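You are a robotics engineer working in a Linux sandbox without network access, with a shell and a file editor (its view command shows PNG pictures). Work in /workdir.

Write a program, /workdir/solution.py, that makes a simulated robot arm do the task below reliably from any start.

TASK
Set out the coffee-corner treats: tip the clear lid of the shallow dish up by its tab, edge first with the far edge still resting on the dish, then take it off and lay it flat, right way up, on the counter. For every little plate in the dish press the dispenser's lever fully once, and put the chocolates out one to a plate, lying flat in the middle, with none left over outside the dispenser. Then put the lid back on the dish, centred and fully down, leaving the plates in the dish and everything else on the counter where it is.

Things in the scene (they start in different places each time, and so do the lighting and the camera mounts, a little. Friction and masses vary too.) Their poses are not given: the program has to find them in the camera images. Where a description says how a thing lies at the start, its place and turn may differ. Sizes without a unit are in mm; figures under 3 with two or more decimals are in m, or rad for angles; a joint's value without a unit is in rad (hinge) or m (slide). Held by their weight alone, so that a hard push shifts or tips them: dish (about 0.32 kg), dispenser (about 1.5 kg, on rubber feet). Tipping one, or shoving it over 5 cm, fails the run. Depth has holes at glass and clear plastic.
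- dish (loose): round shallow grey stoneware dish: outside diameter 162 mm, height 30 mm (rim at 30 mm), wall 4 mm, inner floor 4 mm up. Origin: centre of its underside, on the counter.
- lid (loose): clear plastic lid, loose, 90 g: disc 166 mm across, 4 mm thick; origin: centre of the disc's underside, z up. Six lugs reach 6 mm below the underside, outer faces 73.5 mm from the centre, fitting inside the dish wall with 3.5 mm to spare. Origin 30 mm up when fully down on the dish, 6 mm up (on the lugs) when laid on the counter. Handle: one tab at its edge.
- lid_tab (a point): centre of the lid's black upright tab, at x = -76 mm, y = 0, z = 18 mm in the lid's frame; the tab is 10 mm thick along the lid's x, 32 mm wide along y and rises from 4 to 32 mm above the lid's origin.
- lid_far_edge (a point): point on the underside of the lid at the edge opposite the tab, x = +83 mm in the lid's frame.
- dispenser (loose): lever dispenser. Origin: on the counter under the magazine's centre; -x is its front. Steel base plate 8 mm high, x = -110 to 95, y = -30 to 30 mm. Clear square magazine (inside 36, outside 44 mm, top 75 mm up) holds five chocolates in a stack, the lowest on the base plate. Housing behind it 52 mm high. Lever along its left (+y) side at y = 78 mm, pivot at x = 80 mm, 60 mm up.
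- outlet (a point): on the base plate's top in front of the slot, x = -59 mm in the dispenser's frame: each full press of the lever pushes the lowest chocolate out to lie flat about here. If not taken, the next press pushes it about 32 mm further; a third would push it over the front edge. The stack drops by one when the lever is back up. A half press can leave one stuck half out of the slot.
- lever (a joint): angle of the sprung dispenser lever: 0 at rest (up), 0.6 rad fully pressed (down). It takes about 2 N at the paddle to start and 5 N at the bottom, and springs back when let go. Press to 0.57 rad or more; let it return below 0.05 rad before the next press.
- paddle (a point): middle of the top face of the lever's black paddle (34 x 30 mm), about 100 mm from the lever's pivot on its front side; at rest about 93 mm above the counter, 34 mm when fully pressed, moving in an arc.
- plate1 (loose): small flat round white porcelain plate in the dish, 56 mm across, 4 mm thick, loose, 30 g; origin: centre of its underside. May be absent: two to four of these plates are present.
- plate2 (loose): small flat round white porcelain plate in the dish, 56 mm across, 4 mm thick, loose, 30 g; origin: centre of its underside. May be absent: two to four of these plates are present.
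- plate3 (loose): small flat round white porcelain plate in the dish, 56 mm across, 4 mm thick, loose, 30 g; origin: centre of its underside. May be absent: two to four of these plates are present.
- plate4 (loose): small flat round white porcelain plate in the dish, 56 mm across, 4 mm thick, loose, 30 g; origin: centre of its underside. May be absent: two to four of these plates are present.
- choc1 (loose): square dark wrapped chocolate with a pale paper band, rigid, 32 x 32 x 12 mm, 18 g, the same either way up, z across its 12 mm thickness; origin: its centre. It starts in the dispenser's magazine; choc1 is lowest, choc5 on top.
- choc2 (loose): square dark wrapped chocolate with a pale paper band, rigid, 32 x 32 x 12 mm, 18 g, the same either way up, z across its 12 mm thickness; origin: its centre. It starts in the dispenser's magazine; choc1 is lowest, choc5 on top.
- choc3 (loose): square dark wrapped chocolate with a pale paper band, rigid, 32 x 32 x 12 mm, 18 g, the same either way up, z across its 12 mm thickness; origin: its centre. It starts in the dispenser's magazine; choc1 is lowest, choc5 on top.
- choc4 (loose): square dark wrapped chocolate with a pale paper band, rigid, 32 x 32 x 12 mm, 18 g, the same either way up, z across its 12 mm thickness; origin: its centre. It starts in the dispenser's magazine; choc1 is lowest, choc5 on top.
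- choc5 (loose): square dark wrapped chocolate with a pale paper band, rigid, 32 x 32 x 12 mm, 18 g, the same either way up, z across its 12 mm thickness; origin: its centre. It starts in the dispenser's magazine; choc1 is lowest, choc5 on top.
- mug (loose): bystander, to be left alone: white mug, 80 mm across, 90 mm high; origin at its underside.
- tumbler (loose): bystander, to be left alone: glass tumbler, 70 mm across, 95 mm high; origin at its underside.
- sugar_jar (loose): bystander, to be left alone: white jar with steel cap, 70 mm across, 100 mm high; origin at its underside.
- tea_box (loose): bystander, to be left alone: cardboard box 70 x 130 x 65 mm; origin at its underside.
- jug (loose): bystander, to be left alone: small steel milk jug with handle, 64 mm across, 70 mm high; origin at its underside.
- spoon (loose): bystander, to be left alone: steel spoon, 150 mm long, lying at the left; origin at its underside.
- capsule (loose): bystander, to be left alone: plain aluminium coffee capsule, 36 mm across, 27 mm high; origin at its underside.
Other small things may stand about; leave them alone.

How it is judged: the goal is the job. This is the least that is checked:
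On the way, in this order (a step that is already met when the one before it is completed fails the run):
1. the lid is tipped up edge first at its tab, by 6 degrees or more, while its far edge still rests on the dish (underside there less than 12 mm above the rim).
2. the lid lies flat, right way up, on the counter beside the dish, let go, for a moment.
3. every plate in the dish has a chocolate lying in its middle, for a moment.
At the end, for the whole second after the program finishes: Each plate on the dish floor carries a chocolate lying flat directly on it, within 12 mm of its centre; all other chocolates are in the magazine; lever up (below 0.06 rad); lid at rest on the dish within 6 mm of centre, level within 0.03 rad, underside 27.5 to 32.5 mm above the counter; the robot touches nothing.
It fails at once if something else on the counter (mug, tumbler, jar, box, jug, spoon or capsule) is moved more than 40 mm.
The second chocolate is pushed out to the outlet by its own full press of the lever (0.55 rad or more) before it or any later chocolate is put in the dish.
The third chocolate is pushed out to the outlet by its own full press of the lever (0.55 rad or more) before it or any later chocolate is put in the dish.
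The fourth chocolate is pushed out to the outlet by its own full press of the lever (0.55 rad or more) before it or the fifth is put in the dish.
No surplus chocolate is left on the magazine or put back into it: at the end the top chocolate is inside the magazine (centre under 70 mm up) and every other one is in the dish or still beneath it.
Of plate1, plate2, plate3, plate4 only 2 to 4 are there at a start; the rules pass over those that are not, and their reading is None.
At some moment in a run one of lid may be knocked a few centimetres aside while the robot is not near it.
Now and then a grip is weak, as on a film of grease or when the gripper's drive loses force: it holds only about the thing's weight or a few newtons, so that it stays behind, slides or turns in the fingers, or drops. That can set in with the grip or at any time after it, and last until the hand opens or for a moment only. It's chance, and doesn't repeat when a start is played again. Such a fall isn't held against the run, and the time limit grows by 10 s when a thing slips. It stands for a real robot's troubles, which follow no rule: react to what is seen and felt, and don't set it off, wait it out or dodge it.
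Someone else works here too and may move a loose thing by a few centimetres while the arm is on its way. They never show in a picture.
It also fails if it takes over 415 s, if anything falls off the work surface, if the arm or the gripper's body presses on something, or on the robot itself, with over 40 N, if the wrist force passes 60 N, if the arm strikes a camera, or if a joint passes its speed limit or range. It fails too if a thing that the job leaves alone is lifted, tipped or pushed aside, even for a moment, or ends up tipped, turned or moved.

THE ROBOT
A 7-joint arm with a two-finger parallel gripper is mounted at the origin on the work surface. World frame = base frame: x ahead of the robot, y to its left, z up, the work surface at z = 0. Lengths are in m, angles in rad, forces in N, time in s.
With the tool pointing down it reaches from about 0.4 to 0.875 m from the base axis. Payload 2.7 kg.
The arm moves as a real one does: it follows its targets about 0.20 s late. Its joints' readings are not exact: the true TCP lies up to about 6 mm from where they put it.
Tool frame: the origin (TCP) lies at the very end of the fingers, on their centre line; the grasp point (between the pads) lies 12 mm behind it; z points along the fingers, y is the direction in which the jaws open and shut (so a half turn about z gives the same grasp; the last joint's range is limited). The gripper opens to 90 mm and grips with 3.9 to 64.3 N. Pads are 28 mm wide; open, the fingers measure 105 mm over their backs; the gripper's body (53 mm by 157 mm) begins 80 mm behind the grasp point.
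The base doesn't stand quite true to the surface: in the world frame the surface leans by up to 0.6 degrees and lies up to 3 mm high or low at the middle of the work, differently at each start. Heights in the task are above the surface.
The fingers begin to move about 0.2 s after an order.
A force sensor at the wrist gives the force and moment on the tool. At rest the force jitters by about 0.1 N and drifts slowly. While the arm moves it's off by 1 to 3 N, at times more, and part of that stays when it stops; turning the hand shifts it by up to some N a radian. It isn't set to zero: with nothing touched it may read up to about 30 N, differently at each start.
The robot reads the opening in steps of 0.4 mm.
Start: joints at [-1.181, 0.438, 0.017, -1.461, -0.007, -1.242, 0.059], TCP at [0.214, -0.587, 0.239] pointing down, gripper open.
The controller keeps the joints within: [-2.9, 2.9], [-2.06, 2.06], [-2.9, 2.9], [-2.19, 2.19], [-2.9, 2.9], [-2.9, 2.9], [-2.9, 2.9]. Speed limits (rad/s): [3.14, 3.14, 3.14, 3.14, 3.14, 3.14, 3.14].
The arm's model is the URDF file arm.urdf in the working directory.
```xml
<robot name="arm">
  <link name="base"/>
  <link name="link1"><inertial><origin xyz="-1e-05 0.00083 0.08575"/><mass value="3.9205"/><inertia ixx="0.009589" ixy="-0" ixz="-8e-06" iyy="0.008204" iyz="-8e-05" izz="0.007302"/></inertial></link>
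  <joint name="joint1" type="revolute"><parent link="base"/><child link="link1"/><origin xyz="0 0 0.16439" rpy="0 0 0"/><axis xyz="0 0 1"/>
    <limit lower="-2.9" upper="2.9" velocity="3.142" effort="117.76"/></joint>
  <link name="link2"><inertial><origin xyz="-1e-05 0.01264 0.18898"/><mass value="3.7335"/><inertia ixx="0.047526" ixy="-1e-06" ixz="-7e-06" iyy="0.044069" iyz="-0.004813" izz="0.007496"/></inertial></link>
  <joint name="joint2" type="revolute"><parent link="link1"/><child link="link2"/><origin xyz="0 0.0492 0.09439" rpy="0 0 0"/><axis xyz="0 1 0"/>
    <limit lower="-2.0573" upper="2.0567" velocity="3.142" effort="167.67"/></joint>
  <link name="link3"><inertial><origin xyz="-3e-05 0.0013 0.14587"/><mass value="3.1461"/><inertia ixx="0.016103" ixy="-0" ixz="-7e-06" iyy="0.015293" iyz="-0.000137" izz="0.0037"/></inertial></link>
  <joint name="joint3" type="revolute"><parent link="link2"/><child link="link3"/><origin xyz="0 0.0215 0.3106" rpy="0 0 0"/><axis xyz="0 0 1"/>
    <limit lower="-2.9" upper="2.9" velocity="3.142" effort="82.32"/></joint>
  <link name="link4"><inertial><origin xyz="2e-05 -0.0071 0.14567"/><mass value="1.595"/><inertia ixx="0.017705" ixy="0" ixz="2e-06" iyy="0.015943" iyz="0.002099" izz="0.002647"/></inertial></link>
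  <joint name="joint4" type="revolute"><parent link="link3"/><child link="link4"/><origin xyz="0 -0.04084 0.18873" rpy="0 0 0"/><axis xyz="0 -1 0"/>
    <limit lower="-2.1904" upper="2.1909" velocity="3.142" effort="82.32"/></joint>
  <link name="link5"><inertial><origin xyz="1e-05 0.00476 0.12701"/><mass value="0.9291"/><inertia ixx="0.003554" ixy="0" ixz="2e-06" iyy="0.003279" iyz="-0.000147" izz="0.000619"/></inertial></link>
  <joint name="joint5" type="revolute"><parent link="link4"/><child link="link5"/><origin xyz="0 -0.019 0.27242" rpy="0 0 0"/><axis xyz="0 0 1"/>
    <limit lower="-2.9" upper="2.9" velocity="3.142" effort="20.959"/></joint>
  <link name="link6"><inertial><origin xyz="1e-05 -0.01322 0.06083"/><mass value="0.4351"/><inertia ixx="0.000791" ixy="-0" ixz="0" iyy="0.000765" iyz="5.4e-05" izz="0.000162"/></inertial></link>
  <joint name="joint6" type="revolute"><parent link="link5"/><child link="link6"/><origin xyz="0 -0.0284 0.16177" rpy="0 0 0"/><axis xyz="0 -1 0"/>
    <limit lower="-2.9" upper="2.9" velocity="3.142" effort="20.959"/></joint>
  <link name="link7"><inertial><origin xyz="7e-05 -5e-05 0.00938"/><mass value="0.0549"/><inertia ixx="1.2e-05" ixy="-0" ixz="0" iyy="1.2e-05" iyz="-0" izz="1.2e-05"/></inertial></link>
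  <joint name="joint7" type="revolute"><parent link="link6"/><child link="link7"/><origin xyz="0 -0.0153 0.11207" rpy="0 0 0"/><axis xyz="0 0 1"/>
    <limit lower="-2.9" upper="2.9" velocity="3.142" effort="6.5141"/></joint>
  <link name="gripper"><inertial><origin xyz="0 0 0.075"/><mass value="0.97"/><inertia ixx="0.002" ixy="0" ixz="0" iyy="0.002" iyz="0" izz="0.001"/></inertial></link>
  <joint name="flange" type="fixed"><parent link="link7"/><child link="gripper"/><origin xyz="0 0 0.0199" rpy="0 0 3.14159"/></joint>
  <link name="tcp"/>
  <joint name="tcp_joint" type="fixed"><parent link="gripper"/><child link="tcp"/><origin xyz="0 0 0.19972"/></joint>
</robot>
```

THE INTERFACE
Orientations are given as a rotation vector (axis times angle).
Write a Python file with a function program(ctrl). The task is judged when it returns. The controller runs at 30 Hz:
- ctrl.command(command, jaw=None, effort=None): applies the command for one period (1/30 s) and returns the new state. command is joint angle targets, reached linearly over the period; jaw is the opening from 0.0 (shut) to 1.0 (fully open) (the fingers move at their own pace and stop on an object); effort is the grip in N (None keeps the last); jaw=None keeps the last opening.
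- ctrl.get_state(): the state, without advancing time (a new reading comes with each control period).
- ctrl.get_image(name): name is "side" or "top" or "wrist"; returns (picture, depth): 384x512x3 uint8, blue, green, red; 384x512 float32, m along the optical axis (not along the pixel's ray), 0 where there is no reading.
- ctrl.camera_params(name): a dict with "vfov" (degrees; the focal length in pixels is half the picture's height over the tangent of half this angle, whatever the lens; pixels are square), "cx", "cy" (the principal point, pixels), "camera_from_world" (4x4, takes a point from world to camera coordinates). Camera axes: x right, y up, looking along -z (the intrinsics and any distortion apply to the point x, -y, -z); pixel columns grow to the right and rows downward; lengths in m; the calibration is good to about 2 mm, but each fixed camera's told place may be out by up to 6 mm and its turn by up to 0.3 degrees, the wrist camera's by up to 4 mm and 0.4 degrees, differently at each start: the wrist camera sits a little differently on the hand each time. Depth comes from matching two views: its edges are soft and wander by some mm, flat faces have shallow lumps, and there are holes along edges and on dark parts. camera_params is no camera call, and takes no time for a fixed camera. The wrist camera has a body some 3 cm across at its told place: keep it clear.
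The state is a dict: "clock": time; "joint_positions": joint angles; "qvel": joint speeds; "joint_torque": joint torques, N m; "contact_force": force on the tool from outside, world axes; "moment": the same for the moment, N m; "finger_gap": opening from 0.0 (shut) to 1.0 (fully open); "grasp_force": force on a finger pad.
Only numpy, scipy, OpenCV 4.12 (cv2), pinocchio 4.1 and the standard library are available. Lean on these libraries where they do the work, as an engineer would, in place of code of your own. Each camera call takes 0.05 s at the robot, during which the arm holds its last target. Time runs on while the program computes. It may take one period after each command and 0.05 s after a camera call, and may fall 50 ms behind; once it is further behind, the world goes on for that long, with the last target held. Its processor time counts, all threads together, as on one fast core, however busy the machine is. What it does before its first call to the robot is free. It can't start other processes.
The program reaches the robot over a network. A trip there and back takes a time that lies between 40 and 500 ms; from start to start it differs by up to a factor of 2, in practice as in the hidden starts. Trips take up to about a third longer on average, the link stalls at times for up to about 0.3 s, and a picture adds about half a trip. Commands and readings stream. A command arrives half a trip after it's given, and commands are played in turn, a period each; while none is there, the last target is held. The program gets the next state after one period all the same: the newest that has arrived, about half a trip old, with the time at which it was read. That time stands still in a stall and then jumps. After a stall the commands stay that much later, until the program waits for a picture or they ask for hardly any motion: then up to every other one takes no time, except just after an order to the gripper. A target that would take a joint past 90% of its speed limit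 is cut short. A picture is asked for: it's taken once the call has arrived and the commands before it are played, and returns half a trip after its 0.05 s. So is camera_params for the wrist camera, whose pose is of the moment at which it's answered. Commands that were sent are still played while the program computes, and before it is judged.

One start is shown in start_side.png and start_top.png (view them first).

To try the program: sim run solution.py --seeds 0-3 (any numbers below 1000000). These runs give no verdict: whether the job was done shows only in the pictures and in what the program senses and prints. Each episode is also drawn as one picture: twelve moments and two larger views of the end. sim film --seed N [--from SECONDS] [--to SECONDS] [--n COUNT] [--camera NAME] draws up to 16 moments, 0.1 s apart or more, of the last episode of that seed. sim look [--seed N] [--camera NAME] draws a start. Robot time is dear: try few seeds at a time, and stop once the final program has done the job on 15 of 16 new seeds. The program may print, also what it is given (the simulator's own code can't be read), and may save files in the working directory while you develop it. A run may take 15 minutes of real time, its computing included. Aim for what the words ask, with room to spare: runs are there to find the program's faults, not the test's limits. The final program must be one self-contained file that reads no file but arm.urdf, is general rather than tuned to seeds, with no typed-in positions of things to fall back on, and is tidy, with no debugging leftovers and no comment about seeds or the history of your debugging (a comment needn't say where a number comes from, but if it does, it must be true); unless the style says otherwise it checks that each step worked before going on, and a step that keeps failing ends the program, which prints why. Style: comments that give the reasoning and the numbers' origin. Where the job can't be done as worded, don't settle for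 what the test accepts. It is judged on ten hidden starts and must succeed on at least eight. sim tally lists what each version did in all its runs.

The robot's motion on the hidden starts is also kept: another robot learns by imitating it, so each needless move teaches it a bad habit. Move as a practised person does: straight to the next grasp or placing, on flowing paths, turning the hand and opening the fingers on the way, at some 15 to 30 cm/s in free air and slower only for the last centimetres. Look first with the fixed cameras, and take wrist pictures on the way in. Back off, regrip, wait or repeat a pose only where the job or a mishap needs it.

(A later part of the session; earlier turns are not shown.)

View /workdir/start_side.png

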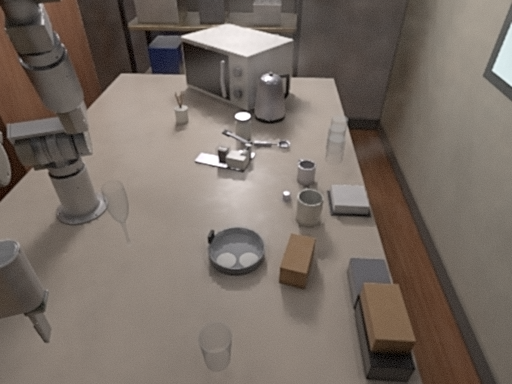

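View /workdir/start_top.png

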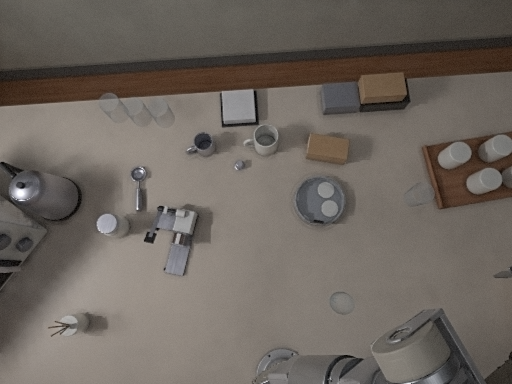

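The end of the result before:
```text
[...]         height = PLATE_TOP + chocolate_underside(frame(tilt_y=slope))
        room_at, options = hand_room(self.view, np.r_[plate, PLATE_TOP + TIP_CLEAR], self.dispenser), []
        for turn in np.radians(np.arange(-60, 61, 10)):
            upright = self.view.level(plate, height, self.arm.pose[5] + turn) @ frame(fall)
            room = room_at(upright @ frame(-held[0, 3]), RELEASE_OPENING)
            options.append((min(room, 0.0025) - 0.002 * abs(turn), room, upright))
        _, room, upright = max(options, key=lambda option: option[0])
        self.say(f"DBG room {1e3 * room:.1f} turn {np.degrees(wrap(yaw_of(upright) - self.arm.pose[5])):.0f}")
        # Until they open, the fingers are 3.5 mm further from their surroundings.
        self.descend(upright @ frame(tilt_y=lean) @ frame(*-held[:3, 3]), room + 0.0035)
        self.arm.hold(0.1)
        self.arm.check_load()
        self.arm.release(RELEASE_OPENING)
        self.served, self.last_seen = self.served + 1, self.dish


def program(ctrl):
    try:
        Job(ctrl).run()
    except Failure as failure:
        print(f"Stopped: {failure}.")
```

```bash
cd /workdir && sed -n 1,420p solution.py
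```

```bash
cd /workdir && sed -n 420,800p solution.py
```

```bash
cd /workdir && sed -n 800,1300p solution.py
```

```text
"""Set out the coffee-corner treats: uncover the dish, serve one chocolate per plate, cover it.

The top camera gives the layout. Every grasp, press and placing is then aimed from one wrist
picture taken a few centimetres short of it, which cancels the arm's own position error and
catches things that were moved meanwhile. The arm is stiff (10 N/mm, measured on the counter) and
news of a contact comes about half a second late, so contacts are planned from geometry; force
and finger gap only confirm them.

Units are m, rad, s, N. A pose is (x, y, z, tilt about x, tilt about y, yaw), a frame its 4x4
matrix. The hand's frame is the TCP's turned upright: x towards the wrist camera, y along the
jaws' travel, z up the fingers.
"""
from collections import namedtuple
from itertools import product

import cv2
import numpy as np
import pinocchio as pin
from scipy import fft
from scipy.optimize import least_squares, lsq_linear

cv2.setNumThreads(1)        # all threads' time counts, and helpers would only add overhead

# Sizes from the task description.
JAW_SPAN, PAD_HALF, FINGER_THICK = 0.090, 0.014, 0.0075
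BODY_HALF, BODY_RISE = np.array([0.0265, 0.0785]), 0.092    # the gripper's body, above the fingertips
DISH_R, DISH_INNER_R, DISH_FLOOR, DISH_RIM = 0.081, 0.077, 0.004, 0.030
LID_R, LID_THICK, LUG = 0.083, 0.004, 0.006
TAB_X, TAB_TOP, TAB_THICK, TAB_WIDTH = -0.076, 0.032, 0.010, 0.032
PLATE_R, PLATE_TOP = 0.028, 0.008
CHOC_SIDE, CHOC_THICK, STACK = 0.032, 0.012, 5
BASE_TOP, OUTLET_X = 0.008, -0.059
PIVOT_X, PIVOT_Z = 0.080, 0.060
PADDLE = np.array([-0.0145, 0.078, 0.093])      # at rest: 100 mm from the pivot, 33 mm above it
LEVER_SWING = 0.3           # the paddle's heights (93, 34 mm) put the 0.6 rad stroke evenly about level
PADDLE_RISE = 0.0036        # and the paddle's top this far above the lever's centre line

# The fingers as the wrist camera's depth shows them, checked by touching the counter.
FINGER_SIDE, PAD_LENGTH = 0.0138, 0.0498
LID_HOLE_R = 0.0823         # the hole that the lid leaves in the depth, measured; a little under LID_R

# Motion.
PRESS_X = -0.018            # the paddle's middle swings between x = -15 and -20 mm
PERIOD = 1 / 30
FAST, NEAR, SLOW = 0.28, 0.14, 0.04     # free air, final approach, last centimetre
TURN_RATE = 1.5
CRUISE = 0.118              # fingertips and load pass over the paddle (98 mm) and the jar (100 mm)
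LID_CRUISE = 0.072          # clears the rim even if it sags, yet too low for a dropped lid to turn over
TIP_ANGLE = np.radians(12)  # twice the 6 degrees asked for
TIP_CLEAR = 0.003           # fingertips stay this far above whatever the grasped thing lies on
TAB_OPENING, CHOC_OPENING, RELEASE_OPENING = 0.040, 0.050, 0.039
# A load slides in the pads at about 2.3 times the grip (measured), which caps the force of a bad landing.
LID_GRIP = 13.0             # the lid's overhang (0.07 N m) pries at the pads with only 3 N
CHOC_GRIP = 10.0            # ample for 18 g
TRIES = 5
DEBUG = False


class Failure(Exception):
    """A step that can't be done or keeps failing; ends the program."""


class Mishap(Exception):
    """A slip, a miss or a bump: look again and retry."""


# ---------------------------------------------------------------------------------- geometry

def frame(x=0.0, y=0.0, z=0.0, tilt_x=0.0, tilt_y=0.0, yaw=0.0):
    T = np.eye(4)
    T[:3, :3] = pin.exp3(np.array([tilt_x, tilt_y, 0.0])) @ pin.exp3(np.array([0.0, 0.0, yaw]))
    T[:3, 3] = x, y, z
    return T


def pose_of(T):
    axis = np.cross([0.0, 0.0, 1.0], T[:3, 2])
    tilt = axis * np.arctan2(np.linalg.norm(axis), T[2, 2]) / max(np.linalg.norm(axis), 1e-12)
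    level = pin.exp3(-tilt) @ T[:3, :3]
    return np.r_[T[:3, 3], tilt[:2], np.arctan2(level[1, 0], level[0, 0])]


def yaw_of(T):
    return pose_of(T)[5]


def apply(T, points):
    return np.asarray(points) @ T[:3, :3].T + T[:3, 3]


def inv(T):
    return np.linalg.inv(T)


def raised(T, dz):
    return frame(z=dz) @ T


def apart(a, b):
    """Horizontal distance between points."""
    return np.linalg.norm(np.asarray(a)[..., :2] - np.asarray(b)[..., :2], axis=-1)


def wrap(angle, period=2 * np.pi):
    return (angle + period / 2) % period - period / 2


def unwound(T):
    """A hand frame's pose, its yaw within half a turn of its bearing from the base, as joint 7 needs."""
    pose, bearing = pose_of(T), np.arctan2(T[1, 3], T[0, 3])
    pose[5] = bearing + wrap(pose[5] - bearing)
    return pose


def box_distance(points, half):
    """Signed distance of 2-D points from a centred rectangle."""
    d = np.abs(points) - half
    return np.linalg.norm(np.maximum(d, 0), axis=-1) + np.minimum(d.max(axis=-1), 0)


def disc(radius, cell, size=None):
    n = int(round((size or radius) / cell))
    return (np.hypot(*np.mgrid[-n:n + 1, -n:n + 1]) * cell <= radius).astype(np.float32)


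def ring(inner, outer, cell, size=None):
    """Averaging kernel over an annulus."""
    k = disc(outer, cell, size) - (disc(inner, cell, size or outer) if inner else 0)
    return k / k.sum()


def grow(mask, pixels):
    return cv2.dilate(mask.astype(np.uint8), disc(pixels, 1).astype(np.uint8)) > 0


def shrink(mask, pixels):
    return ~grow(~mask, pixels)


class Grid:
    """A square raster on the counter; rows run along x, columns along y."""

    def __init__(self, centre, half, cell):
        self.cell, self.size = cell, 2 * int(round(half / cell)) + 1
        self.corner = np.asarray(centre[:2]) - cell * (self.size // 2)
        self.xy = self.corner + cell * np.moveaxis(np.mgrid[:self.size, :self.size], 0, -1)

    def index(self, xy):
        i = np.clip(np.rint((xy[..., :2] - self.corner) / self.cell).astype(int), 0, self.size - 1)
        return i[..., 0], i[..., 1]

    def peak(self, score):
        i = np.unravel_index(np.argmax(score), score.shape)
        return self.xy[i], score[i]


def correlate(image, kernel):
    return cv2.filter2D(image.astype(np.float32), -1, kernel, borderType=cv2.BORDER_CONSTANT)


# --------------------------------------------------------------------------------------- arm

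class Arm:
    """Streams smooth Cartesian paths to the joint controller."""

    UPRIGHT = np.diag([1.0, -1.0, -1.0, 1.0])
    DRIVEN = [0, 1, 3, 4, 5, 6]         # joint 3 rests: six joints suffice and the elbow stays up
    BLEND = np.hanning(17)[1:-1] / 8    # half a second of averaging rounds corners and eases the ends

    def __init__(self, ctrl):
        self.ctrl = ctrl
        self.model = pin.buildModelFromUrdf("arm.urdf")
        self.data = self.model.createData()
        self.tcp = self.model.getFrameId("tcp")
        self.limit = self.model.upperPositionLimit - 0.02
        self.state = ctrl.get_state()
        self.q = np.array(self.state["joint_positions"])
        self.pose = pose_of(self.forward(self.q))
        self.opening, self.effort = JAW_SPAN, LID_GRIP
        self.load = None                # width of what is being carried
        self.held_until = None          # where the hand last was with its load in place

    def forward(self, q):
        pin.framesForwardKinematics(self.model, self.data, np.asarray(q))
        return self.data.oMf[self.tcp].homogeneous @ self.UPRIGHT

    def inverse(self, goal):
        """Joint angles for a frame. Inside 0.44 m the elbow is at its limit: the hand leans to reach."""
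        q, driven = self.q.copy(), self.DRIVEN
        weight = np.array([1, 1, 1, 0.02, 0.02, 0.2])       # place first, then yaw, then tilt
        for _ in range(10):
            T = self.forward(q)
            error = np.r_[goal[:3, 3] - T[:3, 3], pin.log3(goal[:3, :3] @ T[:3, :3].T)]
            J = pin.computeFrameJacobian(self.model, self.data, q, self.tcp, pin.LOCAL_WORLD_ALIGNED)
            change = lsq_linear(weight[:, None] * J[:, driven], weight * error, method="bvls",
                                bounds=((-self.limit - q)[driven], (self.limit - q)[driven])).x
            q[driven] += change
            if np.abs(change).max() < 1e-3:
                break
        return q

    @property
    def target(self):
        return frame(*self.pose)

    @property
    def actual(self):
        return self.forward(self.state["joint_positions"])

    @property
    def gap(self):
        return self.state["finger_gap"] * JAW_SPAN

    @property
    def lift(self):
        """Upward force on the hand. Its offset hardly changes while the hand points down."""
        return self.state["contact_force"][2]

    def easiest(self, T):
        """T or its half turn, which is the same grasp: whichever turns the hand less."""
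        def effort(option):
            yaw, bearing = unwound(option)[5], np.arctan2(option[1, 3], option[0, 3])
            twist = abs(yaw - bearing)      # this is about joint 7's angle
            return abs(yaw - self.pose[5]) + 0.5 * twist + 10 * max(0, twist - 2.0)
        return min(T, T @ frame(yaw=np.pi), key=effort)

    def step(self, pose):
        self.pose = pose
        self.q = self.inverse(frame(*pose))
        self.state = self.ctrl.command(self.q, jaw=self.opening / JAW_SPAN, effort=self.effort)
        if self.load and abs(self.gap - self.load) < 0.002:
            self.held_until = self.actual[:3, 3]

    def hold(self, seconds):
        for _ in range(round(seconds / PERIOD)):
            self.step(self.pose)

    def settle(self, within=0.004):
        """Let the lagging arm catch up with its target."""
        self.hold(0.3)
        for _ in range(45):
            if np.linalg.norm(self.actual[:3, 3] - self.pose[:3]) < within:
                break
            self.step(self.pose)

    def leg(self, start, T, speed):
        """Poses, one per period, from start to frame T."""
        line = np.linspace(start, unwound(T), 40)
        # A long chord would pass too near the base, where the arm can't fold far enough and tall
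        # things stand, so it may cut inside the arc between its ends by 6 cm at most.
        radius = apart(line, [0, 0])
        arc = np.linspace(radius[0], radius[-1], len(line))
        least = np.maximum(arc - 0.06, np.minimum(arc, 0.44))
        line[:, :2] *= np.maximum(1, least / radius)[:, None]
        d = np.diff(line, axis=0)
        t = np.r_[0, np.cumsum(np.maximum(np.linalg.norm(d[:, :3], axis=1) / speed,
                                          np.linalg.norm(d[:, 3:], axis=1) / TURN_RATE) + 1e-6)]
        ticks = np.linspace(0, t[-1], int(np.ceil(t[-1] / PERIOD)) + 1)[1:]
        return np.stack([np.interp(ticks, t, column) for column in line.T], axis=1)

    def move(self, *legs, guard=None):
        """Flow through legs of (frame, speed) or (frame, speed, opening to take up on that leg).

        Raises Mishap, after stopping, if the load is lost or the hand is pushed up by more than
        guard newtons.
        """
        samples, last = [], self.pose
        for T, speed, *opening in legs:
            poses = self.leg(last, T, speed)
            samples += [(pose, opening) for pose in poses]
            last = poses[-1]
        window = [(self.pose, [])] * len(self.BLEND)
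        samples += [samples[-1]] * (len(window) - 1)
        rest, lost = self.lift, False
        while samples:
            window = window[1:] + [samples.pop(0)]
            for opening in window[len(window) // 2][1]:
                self.opening = opening
            self.step(self.BLEND @ np.array([pose for pose, _ in window]))
            if guard and self.lift - rest > guard:
                self.back_off()
            if not lost and self.load_has_shifted():
                lost, samples = True, [window[-1]] * (len(window) - 1)      # coast to a stop
        if lost:
            self.check_load()
            raise Mishap("it moved in the fingers")

    def back_off(self):
        """The target has run on into an obstacle: bring it back above the hand at once."""
        free = pose_of(raised(self.actual, 0.004))
        free[5] = self.pose[5]
        for pose in np.linspace(self.pose, free, 4)[1:]:
            self.step(pose)
        raise Mishap("the hand met something on its way down")

    def load_has_shifted(self):
        """The fingers shut when the load is gone, and are pried apart when it swings between them."""
        return self.load is not None and not -0.005 < self.gap - self.load < 0.0015

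    def check_load(self):
        if not self.load_has_shifted():
            return
        self.hold(0.3)
        if self.gap < self.load / 2:
            self.load = None
            raise Mishap("it slipped out of the fingers")
        self.load = self.gap
        raise Mishap("it twisted in the fingers")

    def grip(self, width, effort):
        """Close on a thing of the given width and check that it is there."""
        self.opening, self.effort = 0.0, effort
        before, gaps = self.gap, []
        for _ in range(75):
            self.step(self.pose)
            gaps.append((self.state["clock"], self.gap))
            earlier = [gap for clock, gap in gaps if clock < gaps[-1][0] - 0.09]
            stopped = earlier and earlier[-1] - self.gap < 0.0005 and self.gap < before - 0.002
            if stopped or self.state["grasp_force"] > 0.8 * effort and abs(self.gap - width) < 0.001:
                break
        if abs(self.gap - width) > 0.003:
            closed_to = self.gap
            self.release(before)
            raise Mishap(f"the fingers closed to {1e3 * closed_to:.0f} mm, not {1e3 * width:.0f}")
        self.load, self.held_until = max(width, self.gap), self.actual[:3, 3]

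    def release(self, opening):
        """The fingers start as late as the arm does, so a short head start frees the load."""
        self.opening, self.load = opening, None
        self.hold(0.23)


# ----------------------------------------------------------------------------------- cameras

class Camera:
    def __init__(self, ctrl, name):
        self.ctrl, self.name = ctrl, name
        params = ctrl.camera_params(name)
        f = 192 / np.tan(np.radians(params["vfov"]) / 2)
        self.K = np.array([[f, 0, -params["cx"]], [0, -f, -params["cy"]], [0, 0, -1.0]])
        v, u = np.mgrid[:384, :512].astype(np.float32)
        self.rays = np.dstack([(u - params["cx"]) / f, (params["cy"] - v) / f, -np.ones_like(u)])
        self.rays = self.rays.astype(np.float32)
        self.mount = inv(params["camera_from_world"])

    def points(self, depth, T):
        return cv2.transform(self.rays * depth[..., None], T[:3])

    def look(self):
        return View(self, *self.ctrl.get_image(self.name), self.mount)


class WristCamera(Camera):
    """Its mount is kept relative to the hand, so that a picture costs one trip and not two."""

    def __init__(self, ctrl, arm):
        super().__init__(ctrl, "wrist")
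        self.arm = arm
        self.mount = inv(arm.actual) @ self.mount
        self.mount[:3, 3] -= self.mount_error(ctrl.get_image("wrist")[1])

    def mount_error(self, depth):
        """The told mount is out by up to 4 mm: see by how much the open fingers seem displaced."""
        x, y, z = self.points(depth, self.mount)[depth > 0].T
        along_pad = (z > 0.010) & (z < 0.042)
        errors = []
        for side in (-1, 1):
            face = along_pad & (np.abs(x) < 0.006) & (np.abs(side * y - JAW_SPAN / 2) < 0.007)
            behind = side * (y - np.median(y[face]))
            flank = along_pad & (behind > 0.0015) & (behind < 0.006) & (np.abs(x - FINGER_SIDE) < 0.008)
            ledge = ((behind > 0.0009) & (behind < 0.0021) & (np.abs(z - PAD_LENGTH) < 0.008)
                     & (np.abs(x - np.median(x[flank]) + PAD_HALF - 0.002) < 0.009))
            errors.append([np.median(x[flank]) - FINGER_SIDE, np.median(y[face]) - side * JAW_SPAN / 2,
                           np.median(z[ledge]) - PAD_LENGTH])
        error = np.mean(errors, axis=0)
        if not np.linalg.norm(error) < 0.010:
            raise Failure("the wrist camera doesn't show the open fingers where they should be")
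        return error

    def look(self, within=0.004):
        self.arm.settle(within)
        picture, depth = self.ctrl.get_image("wrist")
        self.arm.state = self.ctrl.get_state()
        hand = self.arm.actual
        return View(self, picture, depth, hand @ self.mount, hand, 0.0 if self.arm.load else self.arm.gap)


class View:
    """One picture, with each pixel's place and its height above the counter as seen in it."""

    def __init__(self, camera, picture, depth, T, hand=None, free_gap=0.0):
        self.camera, self.T, self.hand = camera, T, hand
        self.points = camera.points(depth, T)
        self.own = np.zeros(depth.shape, bool)          # pixels of the hand and its load
        if hand is not None:
            self.in_hand = np.where((depth > 0)[..., None], camera.points(depth, camera.mount), -1)
            x, y, z = np.moveaxis(self.in_hand, -1, 0)
            between_pads = (np.abs(y) < free_gap / 2 - 0.005) & (z < PAD_LENGTH - 0.01)
            self.own = grow((z > -0.012) & (np.abs(x) < 0.045) & (np.abs(y) < 0.1) & ~between_pads, 4)
        self.solid = (depth > 0) & ~self.own
        self.glass = grow(shrink(depth == 0, 2), 2) & ~self.own     # holes wider than edge dropouts
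        self.plane = self.fit_counter()
        self.height = self.points[..., 2] - self.ground(self.points).astype(np.float32)
        blue, green, red = cv2.split(cv2.GaussianBlur(picture.astype(np.float32), (0, 0), 0.8))
        counter = (self.solid & (np.abs(self.height) < 0.003))[::4, ::4]

        def relative(image):
            return image - np.median(image[::4, ::4][counter])
        # Colours are taken relative to the counter, which cancels the lighting, and as ratios, which
        # ignore shadows. Measured: blueness +0.10 on the dish; redness -0.03 on grey and white
        # things and +0.03 or more on a chocolate's wrapper, even where it gleams.
        self.blueness = relative((blue - red) / (blue + red + 1))
        self.redness = relative((red - green) / (red + green + 1))
        self.brightness = green / np.median(green[::4, ::4][counter])

    def fit_counter(self):
        p = self.points[::4, ::4][self.solid[::4, ::4]].astype(float)
        p = p[np.abs(p[:, 2]) < 0.025]
        A = np.c_[p[:, :2], np.ones(len(p))]
        plane = np.array([0, 0, np.percentile(p[:, 2], 35)])
```

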